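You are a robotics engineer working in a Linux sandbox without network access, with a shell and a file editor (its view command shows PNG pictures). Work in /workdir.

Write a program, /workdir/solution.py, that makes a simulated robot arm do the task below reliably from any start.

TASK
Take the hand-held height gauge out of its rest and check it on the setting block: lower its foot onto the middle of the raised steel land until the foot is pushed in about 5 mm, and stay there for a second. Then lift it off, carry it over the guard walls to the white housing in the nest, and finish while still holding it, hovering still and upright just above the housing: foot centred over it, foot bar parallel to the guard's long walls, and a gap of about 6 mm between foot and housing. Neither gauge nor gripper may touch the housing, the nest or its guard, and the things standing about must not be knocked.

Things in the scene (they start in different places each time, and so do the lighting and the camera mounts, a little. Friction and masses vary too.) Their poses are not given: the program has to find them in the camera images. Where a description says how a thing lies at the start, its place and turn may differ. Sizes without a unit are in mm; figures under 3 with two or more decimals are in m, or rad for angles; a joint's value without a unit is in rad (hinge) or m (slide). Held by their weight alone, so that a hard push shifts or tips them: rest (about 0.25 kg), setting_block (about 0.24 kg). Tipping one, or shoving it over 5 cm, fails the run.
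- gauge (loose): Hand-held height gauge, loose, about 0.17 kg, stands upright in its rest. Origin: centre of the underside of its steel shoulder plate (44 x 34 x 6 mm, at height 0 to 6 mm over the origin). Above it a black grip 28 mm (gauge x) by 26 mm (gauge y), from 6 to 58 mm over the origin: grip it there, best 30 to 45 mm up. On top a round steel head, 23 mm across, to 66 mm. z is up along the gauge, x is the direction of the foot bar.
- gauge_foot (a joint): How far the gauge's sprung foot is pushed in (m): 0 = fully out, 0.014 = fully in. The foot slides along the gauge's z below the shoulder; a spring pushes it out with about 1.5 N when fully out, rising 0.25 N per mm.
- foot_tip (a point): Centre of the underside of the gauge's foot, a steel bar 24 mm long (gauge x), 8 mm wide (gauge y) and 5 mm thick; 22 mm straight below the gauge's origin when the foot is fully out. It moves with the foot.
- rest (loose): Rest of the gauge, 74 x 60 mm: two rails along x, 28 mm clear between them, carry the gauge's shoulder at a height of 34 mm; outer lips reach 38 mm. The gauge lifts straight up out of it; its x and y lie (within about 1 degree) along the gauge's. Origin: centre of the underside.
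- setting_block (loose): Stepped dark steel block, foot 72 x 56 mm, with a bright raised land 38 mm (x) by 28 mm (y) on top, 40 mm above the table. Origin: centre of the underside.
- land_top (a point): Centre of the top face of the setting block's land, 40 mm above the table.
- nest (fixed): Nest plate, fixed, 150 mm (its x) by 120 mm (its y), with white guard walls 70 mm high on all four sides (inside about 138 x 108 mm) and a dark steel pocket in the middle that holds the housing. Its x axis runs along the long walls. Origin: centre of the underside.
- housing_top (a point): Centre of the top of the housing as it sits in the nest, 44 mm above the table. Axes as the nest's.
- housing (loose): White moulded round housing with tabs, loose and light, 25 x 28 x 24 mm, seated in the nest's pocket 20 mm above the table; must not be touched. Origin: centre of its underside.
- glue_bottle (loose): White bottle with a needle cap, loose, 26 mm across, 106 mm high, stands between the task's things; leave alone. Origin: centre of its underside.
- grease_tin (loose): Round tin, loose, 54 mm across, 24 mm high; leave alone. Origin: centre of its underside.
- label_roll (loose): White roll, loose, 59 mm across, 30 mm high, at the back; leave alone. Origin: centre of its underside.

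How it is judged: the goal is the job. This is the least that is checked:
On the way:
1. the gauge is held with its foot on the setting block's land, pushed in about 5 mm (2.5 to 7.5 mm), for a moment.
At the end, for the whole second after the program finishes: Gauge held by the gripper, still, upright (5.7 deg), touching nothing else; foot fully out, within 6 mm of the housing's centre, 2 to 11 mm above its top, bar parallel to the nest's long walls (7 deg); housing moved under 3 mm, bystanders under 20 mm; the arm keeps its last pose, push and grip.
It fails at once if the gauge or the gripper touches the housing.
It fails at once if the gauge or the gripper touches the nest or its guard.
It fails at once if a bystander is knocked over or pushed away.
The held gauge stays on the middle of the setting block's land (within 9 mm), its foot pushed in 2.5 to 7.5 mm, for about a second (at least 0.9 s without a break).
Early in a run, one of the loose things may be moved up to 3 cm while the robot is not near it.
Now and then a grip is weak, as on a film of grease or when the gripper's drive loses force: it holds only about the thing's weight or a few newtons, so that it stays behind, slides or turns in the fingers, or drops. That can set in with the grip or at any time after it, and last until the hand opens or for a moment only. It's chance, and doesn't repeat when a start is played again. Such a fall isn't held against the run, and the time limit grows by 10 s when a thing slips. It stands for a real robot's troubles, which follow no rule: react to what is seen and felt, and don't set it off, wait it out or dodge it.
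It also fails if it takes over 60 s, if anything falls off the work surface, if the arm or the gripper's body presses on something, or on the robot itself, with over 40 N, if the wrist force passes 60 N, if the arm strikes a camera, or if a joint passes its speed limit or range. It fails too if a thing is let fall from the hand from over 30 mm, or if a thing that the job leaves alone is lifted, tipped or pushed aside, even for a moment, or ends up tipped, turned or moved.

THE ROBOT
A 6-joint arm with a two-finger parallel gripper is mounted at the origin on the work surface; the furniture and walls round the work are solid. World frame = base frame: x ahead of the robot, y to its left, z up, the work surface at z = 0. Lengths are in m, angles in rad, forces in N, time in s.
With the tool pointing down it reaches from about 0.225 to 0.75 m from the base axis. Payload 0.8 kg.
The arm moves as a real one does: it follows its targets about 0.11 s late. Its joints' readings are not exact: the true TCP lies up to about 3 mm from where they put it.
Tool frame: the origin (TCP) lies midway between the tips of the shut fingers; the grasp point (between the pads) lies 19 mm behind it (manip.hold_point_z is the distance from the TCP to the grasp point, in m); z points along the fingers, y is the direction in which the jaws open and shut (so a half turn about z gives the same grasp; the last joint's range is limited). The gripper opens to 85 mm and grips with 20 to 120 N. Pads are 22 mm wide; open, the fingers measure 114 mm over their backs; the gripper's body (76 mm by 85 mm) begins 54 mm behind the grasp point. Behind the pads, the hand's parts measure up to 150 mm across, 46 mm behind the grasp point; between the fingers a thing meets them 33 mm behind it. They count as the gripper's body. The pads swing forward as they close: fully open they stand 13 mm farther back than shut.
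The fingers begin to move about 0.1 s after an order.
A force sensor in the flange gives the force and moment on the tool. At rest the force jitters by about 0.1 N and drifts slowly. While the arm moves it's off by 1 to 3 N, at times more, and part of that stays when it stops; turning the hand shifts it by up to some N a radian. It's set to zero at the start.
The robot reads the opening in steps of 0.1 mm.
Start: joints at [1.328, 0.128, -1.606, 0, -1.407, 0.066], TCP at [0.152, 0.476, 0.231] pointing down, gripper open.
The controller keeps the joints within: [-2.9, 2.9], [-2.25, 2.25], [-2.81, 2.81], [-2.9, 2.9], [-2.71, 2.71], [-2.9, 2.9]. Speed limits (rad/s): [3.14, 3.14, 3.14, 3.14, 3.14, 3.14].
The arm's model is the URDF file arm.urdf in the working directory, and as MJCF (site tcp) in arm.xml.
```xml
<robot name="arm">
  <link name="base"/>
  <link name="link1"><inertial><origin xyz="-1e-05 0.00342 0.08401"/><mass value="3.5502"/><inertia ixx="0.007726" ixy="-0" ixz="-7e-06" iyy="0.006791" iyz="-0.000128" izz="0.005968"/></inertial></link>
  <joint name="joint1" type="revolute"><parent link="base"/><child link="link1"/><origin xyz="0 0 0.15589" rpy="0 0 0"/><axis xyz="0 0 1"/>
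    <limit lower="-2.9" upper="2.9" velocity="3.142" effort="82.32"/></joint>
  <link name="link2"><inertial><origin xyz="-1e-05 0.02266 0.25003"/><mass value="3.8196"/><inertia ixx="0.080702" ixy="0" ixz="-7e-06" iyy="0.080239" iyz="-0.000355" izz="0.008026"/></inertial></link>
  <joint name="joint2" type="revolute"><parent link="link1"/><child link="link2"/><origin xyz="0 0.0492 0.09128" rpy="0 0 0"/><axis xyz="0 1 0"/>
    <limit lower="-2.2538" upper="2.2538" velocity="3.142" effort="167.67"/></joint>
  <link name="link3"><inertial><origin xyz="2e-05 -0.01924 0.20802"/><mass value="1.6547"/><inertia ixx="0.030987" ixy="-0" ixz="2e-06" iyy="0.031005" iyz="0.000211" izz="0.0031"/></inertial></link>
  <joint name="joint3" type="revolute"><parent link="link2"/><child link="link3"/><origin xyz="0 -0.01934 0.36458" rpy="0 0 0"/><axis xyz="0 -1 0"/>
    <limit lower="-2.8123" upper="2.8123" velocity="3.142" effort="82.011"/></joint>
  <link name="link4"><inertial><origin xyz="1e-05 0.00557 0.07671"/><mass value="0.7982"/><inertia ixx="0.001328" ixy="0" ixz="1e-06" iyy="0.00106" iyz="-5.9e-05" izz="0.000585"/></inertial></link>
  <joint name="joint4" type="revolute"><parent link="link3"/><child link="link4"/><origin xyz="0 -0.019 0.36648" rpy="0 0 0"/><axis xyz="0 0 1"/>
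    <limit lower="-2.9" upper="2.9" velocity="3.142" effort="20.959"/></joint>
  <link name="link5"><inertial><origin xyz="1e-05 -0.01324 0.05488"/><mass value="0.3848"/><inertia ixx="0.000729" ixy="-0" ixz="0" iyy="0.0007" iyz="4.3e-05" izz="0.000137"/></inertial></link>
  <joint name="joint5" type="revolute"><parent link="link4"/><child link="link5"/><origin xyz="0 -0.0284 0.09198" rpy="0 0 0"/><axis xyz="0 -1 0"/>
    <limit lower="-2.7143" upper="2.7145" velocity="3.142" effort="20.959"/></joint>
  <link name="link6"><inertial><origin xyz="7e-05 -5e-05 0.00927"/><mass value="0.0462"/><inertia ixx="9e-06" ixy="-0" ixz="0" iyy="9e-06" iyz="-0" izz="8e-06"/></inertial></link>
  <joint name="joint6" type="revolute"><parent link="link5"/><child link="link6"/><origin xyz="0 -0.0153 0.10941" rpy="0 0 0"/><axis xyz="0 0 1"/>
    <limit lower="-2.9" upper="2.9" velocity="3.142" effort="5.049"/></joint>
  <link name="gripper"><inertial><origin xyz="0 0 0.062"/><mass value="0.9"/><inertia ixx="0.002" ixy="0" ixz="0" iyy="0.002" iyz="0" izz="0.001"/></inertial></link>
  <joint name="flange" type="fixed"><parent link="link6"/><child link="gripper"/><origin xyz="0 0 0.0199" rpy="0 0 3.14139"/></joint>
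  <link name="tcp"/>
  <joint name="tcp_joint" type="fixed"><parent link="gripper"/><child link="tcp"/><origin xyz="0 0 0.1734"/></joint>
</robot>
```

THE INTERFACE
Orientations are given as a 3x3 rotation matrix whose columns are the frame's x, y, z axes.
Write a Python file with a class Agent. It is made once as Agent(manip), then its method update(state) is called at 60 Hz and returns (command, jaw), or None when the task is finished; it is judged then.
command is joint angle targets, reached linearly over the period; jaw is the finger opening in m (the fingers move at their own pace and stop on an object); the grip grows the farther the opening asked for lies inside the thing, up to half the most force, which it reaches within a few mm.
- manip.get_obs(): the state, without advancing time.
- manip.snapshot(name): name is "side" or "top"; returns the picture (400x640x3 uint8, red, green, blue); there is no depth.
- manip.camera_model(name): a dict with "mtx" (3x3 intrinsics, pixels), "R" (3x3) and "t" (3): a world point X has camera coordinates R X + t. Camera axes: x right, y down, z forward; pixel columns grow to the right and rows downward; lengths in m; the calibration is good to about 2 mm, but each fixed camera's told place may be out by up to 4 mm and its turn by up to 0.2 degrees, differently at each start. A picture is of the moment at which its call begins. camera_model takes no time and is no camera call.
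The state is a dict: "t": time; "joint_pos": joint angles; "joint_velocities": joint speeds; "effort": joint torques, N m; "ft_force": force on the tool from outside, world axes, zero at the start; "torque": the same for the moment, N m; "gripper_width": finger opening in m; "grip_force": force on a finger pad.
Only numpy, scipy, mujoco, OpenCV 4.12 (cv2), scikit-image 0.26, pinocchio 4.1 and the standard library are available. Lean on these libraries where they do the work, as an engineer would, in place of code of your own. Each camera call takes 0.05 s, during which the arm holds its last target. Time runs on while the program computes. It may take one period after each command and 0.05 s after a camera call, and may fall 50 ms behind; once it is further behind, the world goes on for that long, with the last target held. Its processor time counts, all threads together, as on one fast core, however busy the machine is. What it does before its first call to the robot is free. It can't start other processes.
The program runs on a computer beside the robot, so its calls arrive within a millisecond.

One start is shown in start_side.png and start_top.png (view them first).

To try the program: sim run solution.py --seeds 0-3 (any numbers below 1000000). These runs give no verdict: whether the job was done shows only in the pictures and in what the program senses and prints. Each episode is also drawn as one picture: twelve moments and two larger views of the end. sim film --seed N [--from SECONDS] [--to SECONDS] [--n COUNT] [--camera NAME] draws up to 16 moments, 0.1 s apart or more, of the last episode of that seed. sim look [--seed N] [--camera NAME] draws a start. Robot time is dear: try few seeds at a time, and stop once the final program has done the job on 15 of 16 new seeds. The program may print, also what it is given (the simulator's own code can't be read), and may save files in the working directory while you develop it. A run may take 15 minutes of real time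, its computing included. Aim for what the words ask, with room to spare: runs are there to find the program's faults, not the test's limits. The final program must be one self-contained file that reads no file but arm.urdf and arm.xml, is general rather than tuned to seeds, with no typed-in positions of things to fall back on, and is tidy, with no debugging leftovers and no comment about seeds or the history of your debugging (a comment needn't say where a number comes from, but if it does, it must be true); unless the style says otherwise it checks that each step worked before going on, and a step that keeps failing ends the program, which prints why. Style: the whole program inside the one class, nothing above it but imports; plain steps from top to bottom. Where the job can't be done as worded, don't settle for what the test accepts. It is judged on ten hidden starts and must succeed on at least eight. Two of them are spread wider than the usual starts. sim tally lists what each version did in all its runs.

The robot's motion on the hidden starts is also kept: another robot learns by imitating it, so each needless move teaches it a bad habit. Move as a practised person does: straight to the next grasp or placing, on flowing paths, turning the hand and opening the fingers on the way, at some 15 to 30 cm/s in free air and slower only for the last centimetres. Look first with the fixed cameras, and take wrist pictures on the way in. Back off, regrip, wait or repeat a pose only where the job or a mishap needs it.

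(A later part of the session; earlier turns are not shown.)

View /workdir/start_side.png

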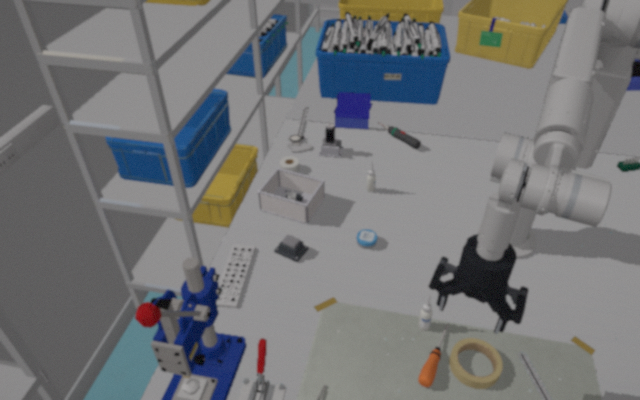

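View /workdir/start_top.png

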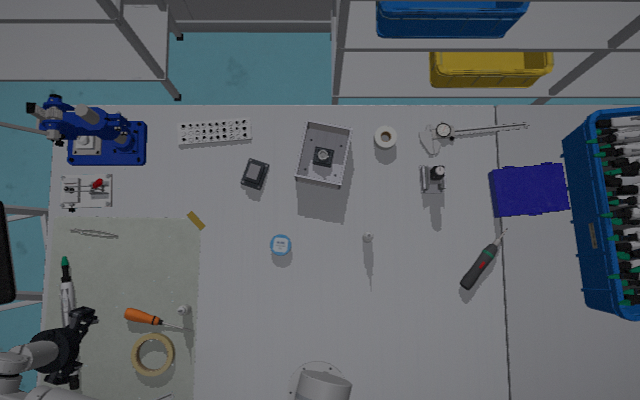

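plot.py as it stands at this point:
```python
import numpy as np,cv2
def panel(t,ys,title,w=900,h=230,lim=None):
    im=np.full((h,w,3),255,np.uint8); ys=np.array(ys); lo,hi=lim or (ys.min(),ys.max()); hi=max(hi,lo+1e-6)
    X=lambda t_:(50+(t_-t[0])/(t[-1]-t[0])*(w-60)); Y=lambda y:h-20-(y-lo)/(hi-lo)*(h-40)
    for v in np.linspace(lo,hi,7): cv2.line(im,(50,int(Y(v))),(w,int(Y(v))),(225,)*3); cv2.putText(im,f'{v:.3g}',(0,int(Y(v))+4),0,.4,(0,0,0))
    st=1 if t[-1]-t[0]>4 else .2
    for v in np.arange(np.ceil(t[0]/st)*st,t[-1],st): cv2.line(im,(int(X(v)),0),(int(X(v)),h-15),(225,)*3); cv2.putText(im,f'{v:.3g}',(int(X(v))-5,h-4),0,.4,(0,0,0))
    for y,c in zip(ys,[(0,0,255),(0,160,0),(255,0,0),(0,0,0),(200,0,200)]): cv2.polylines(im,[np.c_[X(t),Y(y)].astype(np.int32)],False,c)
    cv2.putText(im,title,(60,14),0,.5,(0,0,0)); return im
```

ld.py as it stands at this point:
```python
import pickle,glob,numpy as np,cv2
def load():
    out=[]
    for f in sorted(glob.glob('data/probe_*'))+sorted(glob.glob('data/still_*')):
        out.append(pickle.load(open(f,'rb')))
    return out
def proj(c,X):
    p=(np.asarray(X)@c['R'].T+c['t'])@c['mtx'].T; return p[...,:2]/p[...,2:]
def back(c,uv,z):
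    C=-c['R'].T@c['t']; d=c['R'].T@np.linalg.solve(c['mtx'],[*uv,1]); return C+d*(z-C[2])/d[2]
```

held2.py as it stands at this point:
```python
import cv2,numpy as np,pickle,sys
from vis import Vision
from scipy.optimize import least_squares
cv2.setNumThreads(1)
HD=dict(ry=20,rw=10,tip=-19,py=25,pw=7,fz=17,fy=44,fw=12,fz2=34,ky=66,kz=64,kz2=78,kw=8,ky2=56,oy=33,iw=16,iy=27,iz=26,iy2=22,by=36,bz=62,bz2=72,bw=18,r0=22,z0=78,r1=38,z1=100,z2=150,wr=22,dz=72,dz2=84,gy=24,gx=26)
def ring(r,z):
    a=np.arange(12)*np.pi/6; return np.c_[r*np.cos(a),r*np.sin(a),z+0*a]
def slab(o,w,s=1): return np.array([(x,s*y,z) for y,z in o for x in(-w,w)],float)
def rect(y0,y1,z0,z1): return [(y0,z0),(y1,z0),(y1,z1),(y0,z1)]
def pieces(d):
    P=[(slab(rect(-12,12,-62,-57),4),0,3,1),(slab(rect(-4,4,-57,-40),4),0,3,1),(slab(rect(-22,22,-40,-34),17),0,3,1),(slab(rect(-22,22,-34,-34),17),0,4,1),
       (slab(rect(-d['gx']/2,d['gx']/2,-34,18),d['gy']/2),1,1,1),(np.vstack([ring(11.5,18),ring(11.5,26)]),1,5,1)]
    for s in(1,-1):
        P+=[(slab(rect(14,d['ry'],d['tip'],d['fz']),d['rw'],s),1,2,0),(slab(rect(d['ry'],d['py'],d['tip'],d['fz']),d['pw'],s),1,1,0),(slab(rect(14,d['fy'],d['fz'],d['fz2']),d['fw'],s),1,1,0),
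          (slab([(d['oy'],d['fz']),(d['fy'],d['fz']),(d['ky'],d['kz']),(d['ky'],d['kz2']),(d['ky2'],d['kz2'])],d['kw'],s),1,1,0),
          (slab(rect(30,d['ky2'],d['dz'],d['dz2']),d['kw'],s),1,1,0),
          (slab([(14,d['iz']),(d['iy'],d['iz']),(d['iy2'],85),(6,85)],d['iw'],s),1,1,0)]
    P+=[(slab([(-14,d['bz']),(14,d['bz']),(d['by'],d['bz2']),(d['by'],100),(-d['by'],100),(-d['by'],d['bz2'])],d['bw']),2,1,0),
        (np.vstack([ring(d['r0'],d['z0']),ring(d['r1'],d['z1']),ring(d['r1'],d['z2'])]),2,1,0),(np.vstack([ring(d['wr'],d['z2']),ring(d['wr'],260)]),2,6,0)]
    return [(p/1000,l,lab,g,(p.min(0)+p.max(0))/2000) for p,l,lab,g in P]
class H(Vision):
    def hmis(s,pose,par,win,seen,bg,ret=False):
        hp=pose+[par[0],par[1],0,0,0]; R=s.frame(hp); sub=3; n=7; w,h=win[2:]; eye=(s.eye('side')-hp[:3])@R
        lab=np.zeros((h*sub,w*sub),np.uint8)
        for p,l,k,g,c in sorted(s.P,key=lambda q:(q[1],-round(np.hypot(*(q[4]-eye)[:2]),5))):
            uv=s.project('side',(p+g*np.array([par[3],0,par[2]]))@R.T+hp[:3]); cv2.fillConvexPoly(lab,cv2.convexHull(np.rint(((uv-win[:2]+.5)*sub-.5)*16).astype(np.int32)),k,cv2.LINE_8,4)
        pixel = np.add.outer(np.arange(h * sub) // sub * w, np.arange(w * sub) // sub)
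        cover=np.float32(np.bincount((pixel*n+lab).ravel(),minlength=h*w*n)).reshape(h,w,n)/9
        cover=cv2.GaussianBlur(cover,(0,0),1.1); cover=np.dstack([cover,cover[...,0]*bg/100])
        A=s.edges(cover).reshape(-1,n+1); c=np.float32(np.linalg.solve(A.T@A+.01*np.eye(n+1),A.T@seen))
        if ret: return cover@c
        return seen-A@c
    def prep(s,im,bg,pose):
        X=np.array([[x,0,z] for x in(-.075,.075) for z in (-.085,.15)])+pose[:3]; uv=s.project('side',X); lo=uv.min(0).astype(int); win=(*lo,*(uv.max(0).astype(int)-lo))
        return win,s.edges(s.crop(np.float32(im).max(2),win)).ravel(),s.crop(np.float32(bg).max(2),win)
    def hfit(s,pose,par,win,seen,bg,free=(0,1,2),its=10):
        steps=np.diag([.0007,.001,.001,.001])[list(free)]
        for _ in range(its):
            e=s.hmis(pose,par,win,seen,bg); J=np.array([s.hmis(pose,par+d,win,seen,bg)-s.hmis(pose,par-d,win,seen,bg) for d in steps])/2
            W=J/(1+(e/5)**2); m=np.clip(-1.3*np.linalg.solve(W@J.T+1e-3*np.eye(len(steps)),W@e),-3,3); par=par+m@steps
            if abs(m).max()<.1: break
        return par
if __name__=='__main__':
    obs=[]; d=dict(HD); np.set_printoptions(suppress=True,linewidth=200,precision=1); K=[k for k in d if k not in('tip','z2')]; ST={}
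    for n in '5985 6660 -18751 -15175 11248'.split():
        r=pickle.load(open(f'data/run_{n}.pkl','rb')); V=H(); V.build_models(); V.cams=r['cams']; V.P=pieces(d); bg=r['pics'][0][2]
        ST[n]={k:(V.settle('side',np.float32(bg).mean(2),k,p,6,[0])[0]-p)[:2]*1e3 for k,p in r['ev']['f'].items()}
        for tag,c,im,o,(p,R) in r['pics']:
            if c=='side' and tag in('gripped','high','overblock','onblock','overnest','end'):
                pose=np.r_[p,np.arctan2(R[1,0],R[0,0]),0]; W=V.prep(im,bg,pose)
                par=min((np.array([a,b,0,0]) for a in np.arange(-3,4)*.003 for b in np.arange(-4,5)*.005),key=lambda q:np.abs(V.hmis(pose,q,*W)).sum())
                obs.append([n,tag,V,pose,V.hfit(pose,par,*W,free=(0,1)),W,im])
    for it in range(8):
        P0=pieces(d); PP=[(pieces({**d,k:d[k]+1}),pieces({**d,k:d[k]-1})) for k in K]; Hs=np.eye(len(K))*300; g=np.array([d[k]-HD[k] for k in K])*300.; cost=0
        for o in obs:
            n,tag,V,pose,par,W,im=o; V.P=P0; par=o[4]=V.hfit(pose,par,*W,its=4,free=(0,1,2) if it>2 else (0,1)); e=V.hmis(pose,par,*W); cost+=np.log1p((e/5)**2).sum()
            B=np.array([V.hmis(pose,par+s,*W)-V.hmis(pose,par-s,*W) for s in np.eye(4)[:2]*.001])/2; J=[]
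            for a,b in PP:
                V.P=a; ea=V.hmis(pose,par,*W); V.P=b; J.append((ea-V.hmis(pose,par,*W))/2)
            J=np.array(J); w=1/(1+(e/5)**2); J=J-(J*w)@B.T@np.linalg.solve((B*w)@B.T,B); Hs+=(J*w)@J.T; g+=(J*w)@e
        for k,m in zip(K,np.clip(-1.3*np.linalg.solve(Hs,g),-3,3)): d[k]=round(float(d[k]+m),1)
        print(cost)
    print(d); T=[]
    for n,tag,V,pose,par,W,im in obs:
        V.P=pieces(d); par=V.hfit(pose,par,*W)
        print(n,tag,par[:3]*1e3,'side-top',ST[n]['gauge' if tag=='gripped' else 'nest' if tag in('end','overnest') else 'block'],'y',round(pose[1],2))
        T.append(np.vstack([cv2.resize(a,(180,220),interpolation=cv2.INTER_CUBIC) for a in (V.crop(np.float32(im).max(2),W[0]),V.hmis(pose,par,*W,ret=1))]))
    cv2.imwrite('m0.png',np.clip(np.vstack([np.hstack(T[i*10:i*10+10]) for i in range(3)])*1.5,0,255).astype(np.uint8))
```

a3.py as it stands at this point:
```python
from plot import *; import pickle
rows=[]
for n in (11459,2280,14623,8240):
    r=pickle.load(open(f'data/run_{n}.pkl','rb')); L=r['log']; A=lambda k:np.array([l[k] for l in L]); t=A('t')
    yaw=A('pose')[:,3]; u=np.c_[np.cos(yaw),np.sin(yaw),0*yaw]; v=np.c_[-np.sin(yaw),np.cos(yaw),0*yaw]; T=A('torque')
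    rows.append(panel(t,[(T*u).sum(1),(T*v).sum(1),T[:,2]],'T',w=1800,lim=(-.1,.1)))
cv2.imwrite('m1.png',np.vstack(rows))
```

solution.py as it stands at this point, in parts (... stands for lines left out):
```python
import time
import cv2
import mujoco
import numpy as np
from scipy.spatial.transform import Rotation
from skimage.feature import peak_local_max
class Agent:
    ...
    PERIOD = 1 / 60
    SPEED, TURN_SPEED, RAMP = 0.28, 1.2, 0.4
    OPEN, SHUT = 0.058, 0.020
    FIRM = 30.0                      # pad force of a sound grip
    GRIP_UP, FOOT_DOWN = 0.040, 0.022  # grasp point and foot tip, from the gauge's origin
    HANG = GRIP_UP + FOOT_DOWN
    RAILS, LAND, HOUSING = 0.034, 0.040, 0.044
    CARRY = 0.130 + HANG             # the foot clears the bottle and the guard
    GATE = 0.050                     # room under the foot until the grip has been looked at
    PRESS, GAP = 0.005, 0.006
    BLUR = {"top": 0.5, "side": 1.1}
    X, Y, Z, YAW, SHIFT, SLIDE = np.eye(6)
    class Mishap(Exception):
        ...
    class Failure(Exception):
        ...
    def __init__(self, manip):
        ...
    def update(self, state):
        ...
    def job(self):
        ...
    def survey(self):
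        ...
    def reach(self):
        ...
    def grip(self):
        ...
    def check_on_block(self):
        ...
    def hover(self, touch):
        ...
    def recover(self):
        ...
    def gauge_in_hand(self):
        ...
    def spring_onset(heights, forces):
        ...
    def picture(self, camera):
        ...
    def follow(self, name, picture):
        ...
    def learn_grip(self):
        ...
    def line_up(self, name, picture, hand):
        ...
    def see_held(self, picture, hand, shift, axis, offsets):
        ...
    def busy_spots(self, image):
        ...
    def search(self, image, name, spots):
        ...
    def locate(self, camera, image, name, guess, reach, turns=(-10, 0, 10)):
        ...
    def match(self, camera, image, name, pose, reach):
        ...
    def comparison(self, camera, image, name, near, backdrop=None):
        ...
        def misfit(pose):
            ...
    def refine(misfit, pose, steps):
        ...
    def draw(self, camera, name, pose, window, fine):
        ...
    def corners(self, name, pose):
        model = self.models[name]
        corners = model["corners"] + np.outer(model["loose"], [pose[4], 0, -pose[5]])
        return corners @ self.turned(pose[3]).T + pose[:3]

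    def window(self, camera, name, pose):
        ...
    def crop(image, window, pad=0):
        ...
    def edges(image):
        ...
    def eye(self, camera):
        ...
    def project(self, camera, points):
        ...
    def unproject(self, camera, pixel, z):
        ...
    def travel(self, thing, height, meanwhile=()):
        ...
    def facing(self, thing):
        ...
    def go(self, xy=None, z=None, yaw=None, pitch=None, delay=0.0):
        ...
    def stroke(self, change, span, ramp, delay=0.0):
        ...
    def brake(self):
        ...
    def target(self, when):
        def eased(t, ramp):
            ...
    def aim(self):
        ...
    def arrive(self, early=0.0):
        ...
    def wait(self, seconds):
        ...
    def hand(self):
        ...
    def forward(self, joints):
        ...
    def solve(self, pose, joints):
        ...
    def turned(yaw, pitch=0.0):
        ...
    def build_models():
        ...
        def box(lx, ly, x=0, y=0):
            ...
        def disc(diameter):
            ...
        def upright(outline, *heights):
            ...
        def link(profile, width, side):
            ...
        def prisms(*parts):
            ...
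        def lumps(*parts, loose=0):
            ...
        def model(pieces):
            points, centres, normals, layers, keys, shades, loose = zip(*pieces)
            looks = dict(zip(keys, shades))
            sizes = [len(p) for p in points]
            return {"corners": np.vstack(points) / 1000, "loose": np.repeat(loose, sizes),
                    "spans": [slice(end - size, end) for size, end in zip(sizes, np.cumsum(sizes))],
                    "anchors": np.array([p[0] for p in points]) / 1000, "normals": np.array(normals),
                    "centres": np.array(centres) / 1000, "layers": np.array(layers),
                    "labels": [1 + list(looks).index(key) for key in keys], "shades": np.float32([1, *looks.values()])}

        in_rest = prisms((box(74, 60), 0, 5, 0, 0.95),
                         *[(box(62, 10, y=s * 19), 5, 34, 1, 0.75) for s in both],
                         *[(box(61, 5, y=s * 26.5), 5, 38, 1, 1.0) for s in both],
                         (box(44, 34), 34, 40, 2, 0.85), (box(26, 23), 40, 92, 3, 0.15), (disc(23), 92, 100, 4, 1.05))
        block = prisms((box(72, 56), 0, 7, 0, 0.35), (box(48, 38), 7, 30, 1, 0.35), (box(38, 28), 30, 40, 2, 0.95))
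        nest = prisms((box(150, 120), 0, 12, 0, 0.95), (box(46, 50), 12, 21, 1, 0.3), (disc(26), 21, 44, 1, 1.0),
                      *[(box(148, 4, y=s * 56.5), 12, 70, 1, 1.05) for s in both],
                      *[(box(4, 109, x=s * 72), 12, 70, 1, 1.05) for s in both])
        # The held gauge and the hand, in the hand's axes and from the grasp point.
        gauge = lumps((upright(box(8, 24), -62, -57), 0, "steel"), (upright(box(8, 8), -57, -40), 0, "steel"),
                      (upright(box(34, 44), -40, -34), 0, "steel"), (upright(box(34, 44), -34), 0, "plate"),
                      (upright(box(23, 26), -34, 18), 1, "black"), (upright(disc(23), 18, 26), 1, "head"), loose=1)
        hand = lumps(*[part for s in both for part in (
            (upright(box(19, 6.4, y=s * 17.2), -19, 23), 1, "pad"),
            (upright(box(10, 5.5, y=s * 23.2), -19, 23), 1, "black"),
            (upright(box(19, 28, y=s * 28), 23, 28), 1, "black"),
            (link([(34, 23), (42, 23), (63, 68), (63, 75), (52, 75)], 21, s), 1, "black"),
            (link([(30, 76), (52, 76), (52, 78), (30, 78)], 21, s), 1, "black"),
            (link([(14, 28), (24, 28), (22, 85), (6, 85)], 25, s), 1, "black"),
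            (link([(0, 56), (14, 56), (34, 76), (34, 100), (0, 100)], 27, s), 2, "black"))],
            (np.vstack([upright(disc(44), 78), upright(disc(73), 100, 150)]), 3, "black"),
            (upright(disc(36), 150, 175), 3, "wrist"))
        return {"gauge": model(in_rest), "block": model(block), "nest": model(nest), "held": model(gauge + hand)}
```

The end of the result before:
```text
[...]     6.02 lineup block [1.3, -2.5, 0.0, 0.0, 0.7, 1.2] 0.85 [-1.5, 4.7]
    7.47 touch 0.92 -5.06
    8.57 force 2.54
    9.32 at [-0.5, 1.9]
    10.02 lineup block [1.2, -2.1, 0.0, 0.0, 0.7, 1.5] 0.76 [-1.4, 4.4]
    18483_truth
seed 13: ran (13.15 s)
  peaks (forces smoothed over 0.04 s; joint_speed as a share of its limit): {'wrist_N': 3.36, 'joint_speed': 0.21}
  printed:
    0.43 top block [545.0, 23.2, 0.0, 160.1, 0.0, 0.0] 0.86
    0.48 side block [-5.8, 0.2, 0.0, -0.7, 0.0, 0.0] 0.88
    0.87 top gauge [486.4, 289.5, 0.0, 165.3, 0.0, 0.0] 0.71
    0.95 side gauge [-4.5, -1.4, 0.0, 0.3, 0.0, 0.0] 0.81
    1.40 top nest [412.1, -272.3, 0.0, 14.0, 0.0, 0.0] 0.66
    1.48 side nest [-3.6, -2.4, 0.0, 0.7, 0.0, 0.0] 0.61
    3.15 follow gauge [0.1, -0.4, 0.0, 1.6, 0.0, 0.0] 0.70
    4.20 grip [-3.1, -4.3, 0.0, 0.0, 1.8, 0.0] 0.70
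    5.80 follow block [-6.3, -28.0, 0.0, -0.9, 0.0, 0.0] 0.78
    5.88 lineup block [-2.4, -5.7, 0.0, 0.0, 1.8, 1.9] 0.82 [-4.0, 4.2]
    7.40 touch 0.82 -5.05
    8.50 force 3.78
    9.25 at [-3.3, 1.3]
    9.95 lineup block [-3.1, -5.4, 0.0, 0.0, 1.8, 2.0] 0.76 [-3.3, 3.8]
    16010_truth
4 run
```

```bash
cd /workdir; cat > a5.py <<'E'
from plot import *; import pickle,glob,os
from ld import proj
rows=[]
for f in sorted(glob.glob('data/r_*truth*'),key=os.path.getmtime)[-4:]:
    r=pickle.load(open(f,'rb')); t1=[n[0] for n in r['notes'] if n[1]=='touch'][0]
    L=[l for l in r['log'] if t1-2<l['t']<t1+1.2]; A=lambda k:np.array([l[k] for l in L]); t=A('t'); F=A('ft_force')[:,2]
    c,im=r['pics'][-2][:2]; u,v=proj(r['cams']['top'],r['top']['block'][:3]+[0,0,.05])
    cr=cv2.resize(cv2.getRectSubPix(im,(56,56),(u,v)),(300,300),interpolation=cv2.INTER_CUBIC)
    rows.append(np.hstack([panel(t,[F-np.median(F[40:80]),(A('hand')[:,2]-.102)*200],f,w=1200,h=300,lim=(-2,4)),cr]))
cv2.imwrite('m1.png',np.vstack(rows))
E
python3 a5.py
```

View /workdir/m1.png

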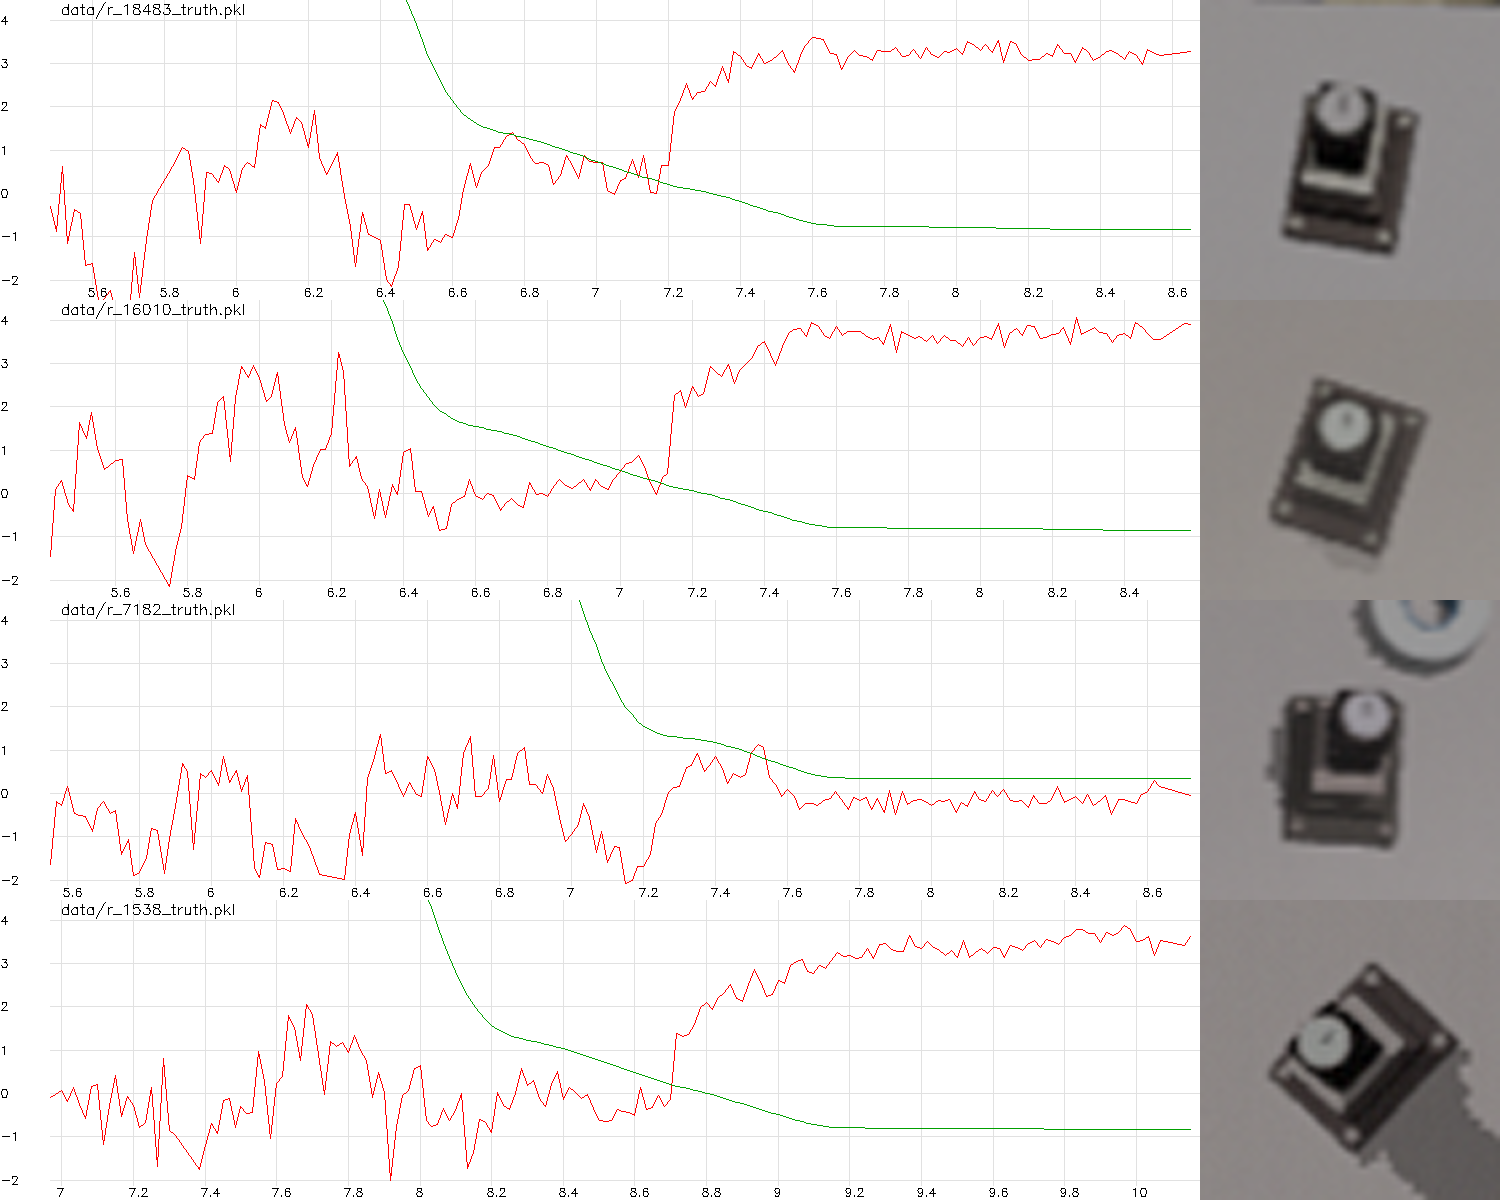

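```bash
cd /workdir; cat > tr.py <<'E'
import pickle,glob,os,numpy as np,cv2,re
src=open('solution.py').read()
src=src.replace('return {"gauge": model(in_rest),','''bl=prisms((box(72, 56), 0, 7, 0, 0.35), (box(48, 38), 7, 30, 1, 0.35), (box(38, 28), 30, 40, 2, 0.95),(box(44, 34), 61, 67, 3, 0.85), (box(26, 23), 67, 119, 4, 0.15), (disc(23), 119, 127, 5, 1.05))
        bl=[p[:6]+(int(p[3]>2),) for p in bl]
        return {"both":model(bl),"gauge": model(in_rest),''').replace('[pose[4], 0, -pose[5]]','[pose[4],pose[5],0]')
ns={}; exec(src,ns); A=ns['Agent']; np.set_printoptions(suppress=True,precision=1)
def run(g):
    try:
        while True: next(g)
    except StopIteration as e: return e.value
for f in sorted(glob.glob('data/r_*truth*'),key=os.path.getmtime):
    r=pickle.load(open(f,'rb')); a=A.__new__(A); a.models=A.build_models(); a.cameras=r['cams']
    N={n[1]:n for n in r['notes']}
    if 'at' not in N: continue
    im=np.float32(r['pics'][-2][1]).mean(2); _,p=a.match('top',im,'both',r['top']['block'],4); m=a.comparison('top',im,'both',p)
    p=min((p+[0,0,0,0,i,j] for i in(-.003,0,.003) for j in (-.003,0,.003)),key=lambda q:abs(m(q)).sum())
    p,q=run(a.refine(m,p,np.diag([.0008,.0008,0,.02,.0008,.0008])[[0,1,3,4,5]]))
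    err=(a.turned(p[3])@[p[4],p[5],0])[:2]*1e3; at=N['at'][2]; lu=[n for n in r['notes'] if n[1]=='lineup']
    print(f[7:-10].ljust(6),'q%.2f'%q,'landed',err,' top-only',err-at,' side-only',err-at+lu[0][5],' tracking',(r['top']['block']-p)[:2]*1e3,'top-only,true block',err-at-(r['top']['block']-p)[:2]*1e3,'y %.2f->%.2f'%(r['top']['gauge'][1],p[1]),'touch %.1f'%N['touch'][2])
E
OMP_NUM_THREADS=1 python3 tr.py
```

```text
18483  q0.84 landed [-2.8  2. ]  top-only [-2.3  0.1]  side-only [-3.8  4.8]  tracking [-0.2 -0.2] top-only,true block [-2.1  0.2] y 0.19->0.03 touch 0.9
16010  q0.85 landed [-3.6  0.4]  top-only [-0.3 -0.8]  side-only [-4.3  3.3]  tracking [ 0.2 -1.1] top-only,true block [-0.5  0.3] y 0.29->-0.00 touch 0.8
7182   q0.76 landed [-2.7  1.1]  top-only [-2.1  2. ]  side-only [-2.4 -0.1]  tracking [-0.3  0.1] top-only,true block [-1.8  1.9] y 0.36->-0.15 touch 6.9
1538   q0.79 landed [-2.3 -0.9]  top-only [-7.6 -2.7]  side-only [-2.5  1.1]  tracking [ 0.2 -0.1] top-only,true block [-7.7 -2.6] y -0.20->0.20 touch 0.9
```

```bash
cd /workdir; cat >> tr.py <<'E'
    im=np.float32(r['pics'][-1][1]).mean(2); _,p=a.match('side',im,'both',r['side']['block'],4); m=a.comparison('side',im,'both',p)
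    p,q=run(a.refine(m,p,np.diag([.0008,.0008,0,.02,.0008,.0008])[[0,1,3,4,5]])); print('    side: landed',(a.turned(p[3])@[p[4],p[5],0])[:2]*1e3,'block',(p-r['side']['block'])[:2]*1e3,q)
    u,v=a.project('side',p[:3]+[0,0,.1]); T=[]
    for k in (-4,-3,-1):
        c=cv2.resize(cv2.getRectSubPix(r['pics'][k][1],(50,90),(u,v)),None,fx=6,fy=6,interpolation=cv2.INTER_CUBIC)
        x=(a.project('side',p[:3]+np.array([[0,0,.04],[0,0,.25]]))-[u,v]+[25,45])*6; cv2.line(c,x[0].astype(int),x[1].astype(int),(0,0,255)); T.append(c)
    ROWS.append(np.hstack(T))
cv2.imwrite('m0.png',np.vstack([np.hstack(ROWS[:2]),np.hstack(ROWS[2:4])]))
E
sed -i 's/^def run/ROWS=[]\ndef run/' tr.py; OMP_NUM_THREADS=1 python3 tr.py
```

View /workdir/m0.png

```text
18483  q0.84 landed [-2.8  2. ]  top-only [-2.3  0.1]  side-only [-3.8  4.8]  tracking [-0.2 -0.2] top-only,true block [-2.1  0.2] y 0.19->0.03 touch 0.9
    side: landed [-0.1  3.5] block [-0.9 -3.9] 0.706676
16010  q0.85 landed [-3.6  0.4]  top-only [-0.3 -0.8]  side-only [-4.3  3.3]  tracking [ 0.2 -1.1] top-only,true block [-0.5  0.3] y 0.29->-0.00 touch 0.8
    side: landed [-0.8  0.4] block [-0.9 -0.7] 0.6607064
7182   q0.76 landed [-2.7  1.1]  top-only [-2.1  2. ]  side-only [-2.4 -0.1]  tracking [-0.3  0.1] top-only,true block [-1.8  1.9] y 0.36->-0.15 touch 6.9
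    side: landed [-1.6 -1.3] block [-0.7  3.4] 0.63144577
1538   q0.79 landed [-2.3 -0.9]  top-only [-7.6 -2.7]  side-only [-2.5  1.1]  tracking [ 0.2 -0.1] top-only,true block [-7.7 -2.6] y -0.20->0.20 touch 0.9
    side: landed [-2.2 -1.1] block [0.2 0.1] 0.75884986
```

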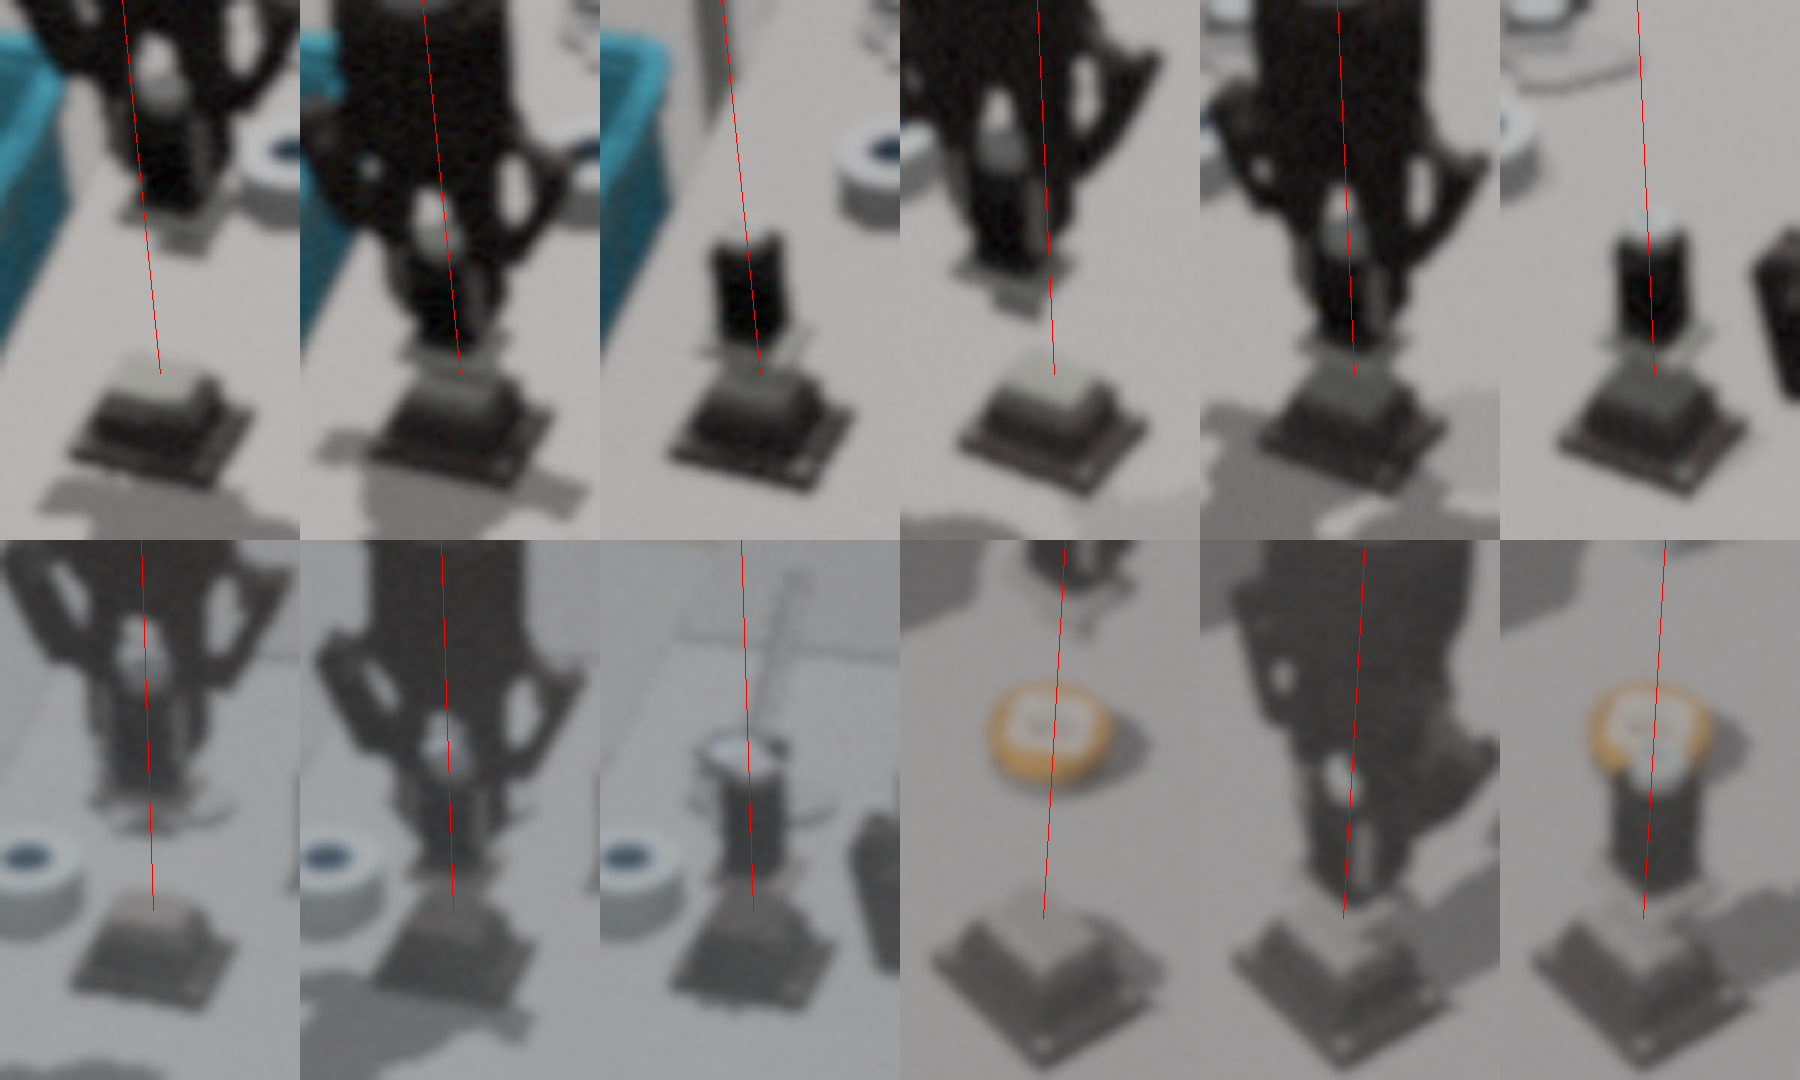

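```bash
cd /workdir; cat > ho.py <<'E'
import pickle,glob,os,numpy as np,cv2,sys
src=open('solution.py').read().replace('[pose[4], 0, -pose[5]]','[0,pose[4],-pose[5]]')
ns={}; exec(src,ns); A=ns['Agent']; np.set_printoptions(suppress=True,precision=1)
def run(g):
    try:
        while True: next(g)
    except StopIteration as e: return e.value
S=[]
for n in '5985 6660 -18751 -15175 11248'.split():
    r=pickle.load(open(f'data/run_{n}.pkl','rb'))
    S.append((n,r['cams'],r['pics'][0][2],[(tag,im,np.r_[p,np.arctan2(R[1,0],R[0,0]),0]) for tag,c,im,o,(p,R) in r['pics'] if c=='side' and tag in('gripped','high','onblock','overnest','end')]))
for f in sorted(glob.glob('data/r_*truth*'),key=os.path.getmtime):
    r=pickle.load(open(f,'rb')); S.append((f[7:12],r['cams'],r['pics'][1][1],[(t,r['pics'][k][1],r['pics'][k][3]) for t,k in (('gripped',3),('high',4),('onblock',5))]))
for n,cams,bg,P in S:
    a=A.__new__(A); a.models=A.build_models(); a.cameras=cams; a.backdrop=np.float32(bg).max(2)
    for tag,im,h in P:
        im=np.float32(im); p,q=run(a.see_held(im,h,0.,a.SLIDE,np.arange(-6,10,3)/1e3)); m=a.comparison('side',im.max(2),'held',p,a.backdrop)
        p,q=run(a.refine(m,p,.001*np.eye(6)[[0,1,4,5]])); s=(h[:3]-a.eye('side')); ob=(np.degrees(np.arctan2(s[1],s[0])-h[3])+90)%180-90
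        print(n,tag.ljust(9),(p-np.r_[h[:4],0,0])[[0,1,4,5]]*1e3,'yaw %d obl %d elev %d q %.2f'%(np.degrees(h[3]),ob,np.degrees(np.arctan2(-s[2],np.hypot(*s[:2]))),q))
E
OMP_NUM_THREADS=1 python3 ho.py
```

```text
5985 gripped   [0.  3.1 0.5 1.3] yaw 73 obl 24 elev 31 q 0.83
5985 high      [-0.1  0.2  0.3  1.4] yaw 77 obl 34 elev 35 q 0.83
5985 onblock   [-0.5  0.2  0.1  1.5] yaw 77 obl 35 elev 37 q 0.78
5985 overnest  [-0.2 -1.3 -0.1  3.3] yaw 88 obl 11 elev 40 q 0.84
5985 end       [-0.6 -1.2  0.7  2.4] yaw 88 obl 11 elev 43 q 0.80
6660 gripped   [-1.5 -4.8 -0.8  4. ] yaw 82 obl 12 elev 45 q 0.74
6660 high      [-0.2 -4.8 -0.9  3.1] yaw 63 obl 33 elev 30 q 0.80
6660 onblock   [-0.8 -5.1  0.1  5.3] yaw 63 obl 32 elev 33 q 0.70
6660 overnest  [-0.9 -4.4 -0.3  3.3] yaw 77 obl 23 elev 36 q 0.76
6660 end       [-0.9 -4.7 -0.4  3.1] yaw 77 obl 23 elev 38 q 0.80
-18751 gripped   [-0.4 -2.1 -0.8  3.2] yaw 88 obl 19 elev 42 q 0.81
-18751 high      [-1.4 -3.6 -0.1  3. ] yaw 75 obl 22 elev 27 q 0.84
-18751 onblock   [-1.1 -3.8 -0.5  2.4] yaw 75 obl 23 elev 30 q 0.76
-18751 overnest  [-0.3 -2.7 -0.2  3.1] yaw 106 obl 0 elev 34 q 0.86
-18751 end       [-0.5 -2.4 -0.2  3.4] yaw 106 obl 0 elev 36 q 0.85
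-15175 gripped   [-1.  -2.8 -0.5  7.1] yaw 93 obl 4 elev 45 q 0.77
-15175 high      [ 0.5 -3.2  0.   3.9] yaw 119 obl -12 elev 36 q 0.86
-15175 onblock   [ 0.2 -3.3  0.3  7.8] yaw 119 obl -13 elev 39 q 0.76
-15175 overnest  [ 0.2 -4.   0.   5.5] yaw 79 obl 19 elev 30 q 0.88
-15175 end       [ 0.1 -3.8  0.4  5.4] yaw 79 obl 19 elev 32 q 0.91
11248 gripped   [0.3 4.8 0.1 2.3] yaw 109 obl -14 elev 46 q 0.76
11248 high      [ 0.3 10.5  0.5  4.1] yaw 119 obl -11 elev 31 q 0.87
11248 onblock   [-0.3  9.5  0.3  6.4] yaw 119 obl -10 elev 35 q 0.80
11248 overnest  [ 2.1 11.4  1.2  2. ] yaw 70 obl 24 elev 30 q 0.87
11248 end       [ 1.7 11.8  0.6  0.7] yaw 69 obl 24 elev 32 q 0.88
18483 gripped   [-0.8 -2.2 -0.   0.8] yaw 82 obl 16 elev 45 q 0.76
18483 high      [ 1.4 -2.4  1.2  1.2] yaw 82 obl 26 elev 35 q 0.86
18483 onblock   [ 1.2 -1.8  1.3  1.3] yaw 82 obl 27 elev 38 q 0.75
16010 gripped   [-2.9 -4.5  0.7  3.1] yaw 75 obl 28 elev 48 q 0.70
16010 high      [-2.3 -5.6  1.   2.9] yaw 70 obl 32 elev 36 q 0.83
16010 onblock   [-2.9 -5.3  1.5  2.7] yaw 70 obl 32 elev 37 q 0.77
7182_ gripped   [-0.9  2.5 -0.8  6. ] yaw 90 obl 15 elev 49 q 0.69
7182_ high      [-0.4  3.9 -0.1  3.4] yaw 85 obl 19 elev 31 q 0.87
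7182_ onblock   [-1.   4.3  0.2  3.4] yaw 84 obl 19 elev 32 q 0.85
1538_ gripped   [ 6.4 -6.  -0.1  0.7] yaw 88 obl 8 elev 33 q 0.81
1538_ high      [ 6.3 -7.2  2.   0.6] yaw 52 obl 43 elev 38 q 0.75
1538_ onblock   [ 5.2 -5.3  1.5  1.7] yaw 48 obl 47 elev 44 q 0.64
```

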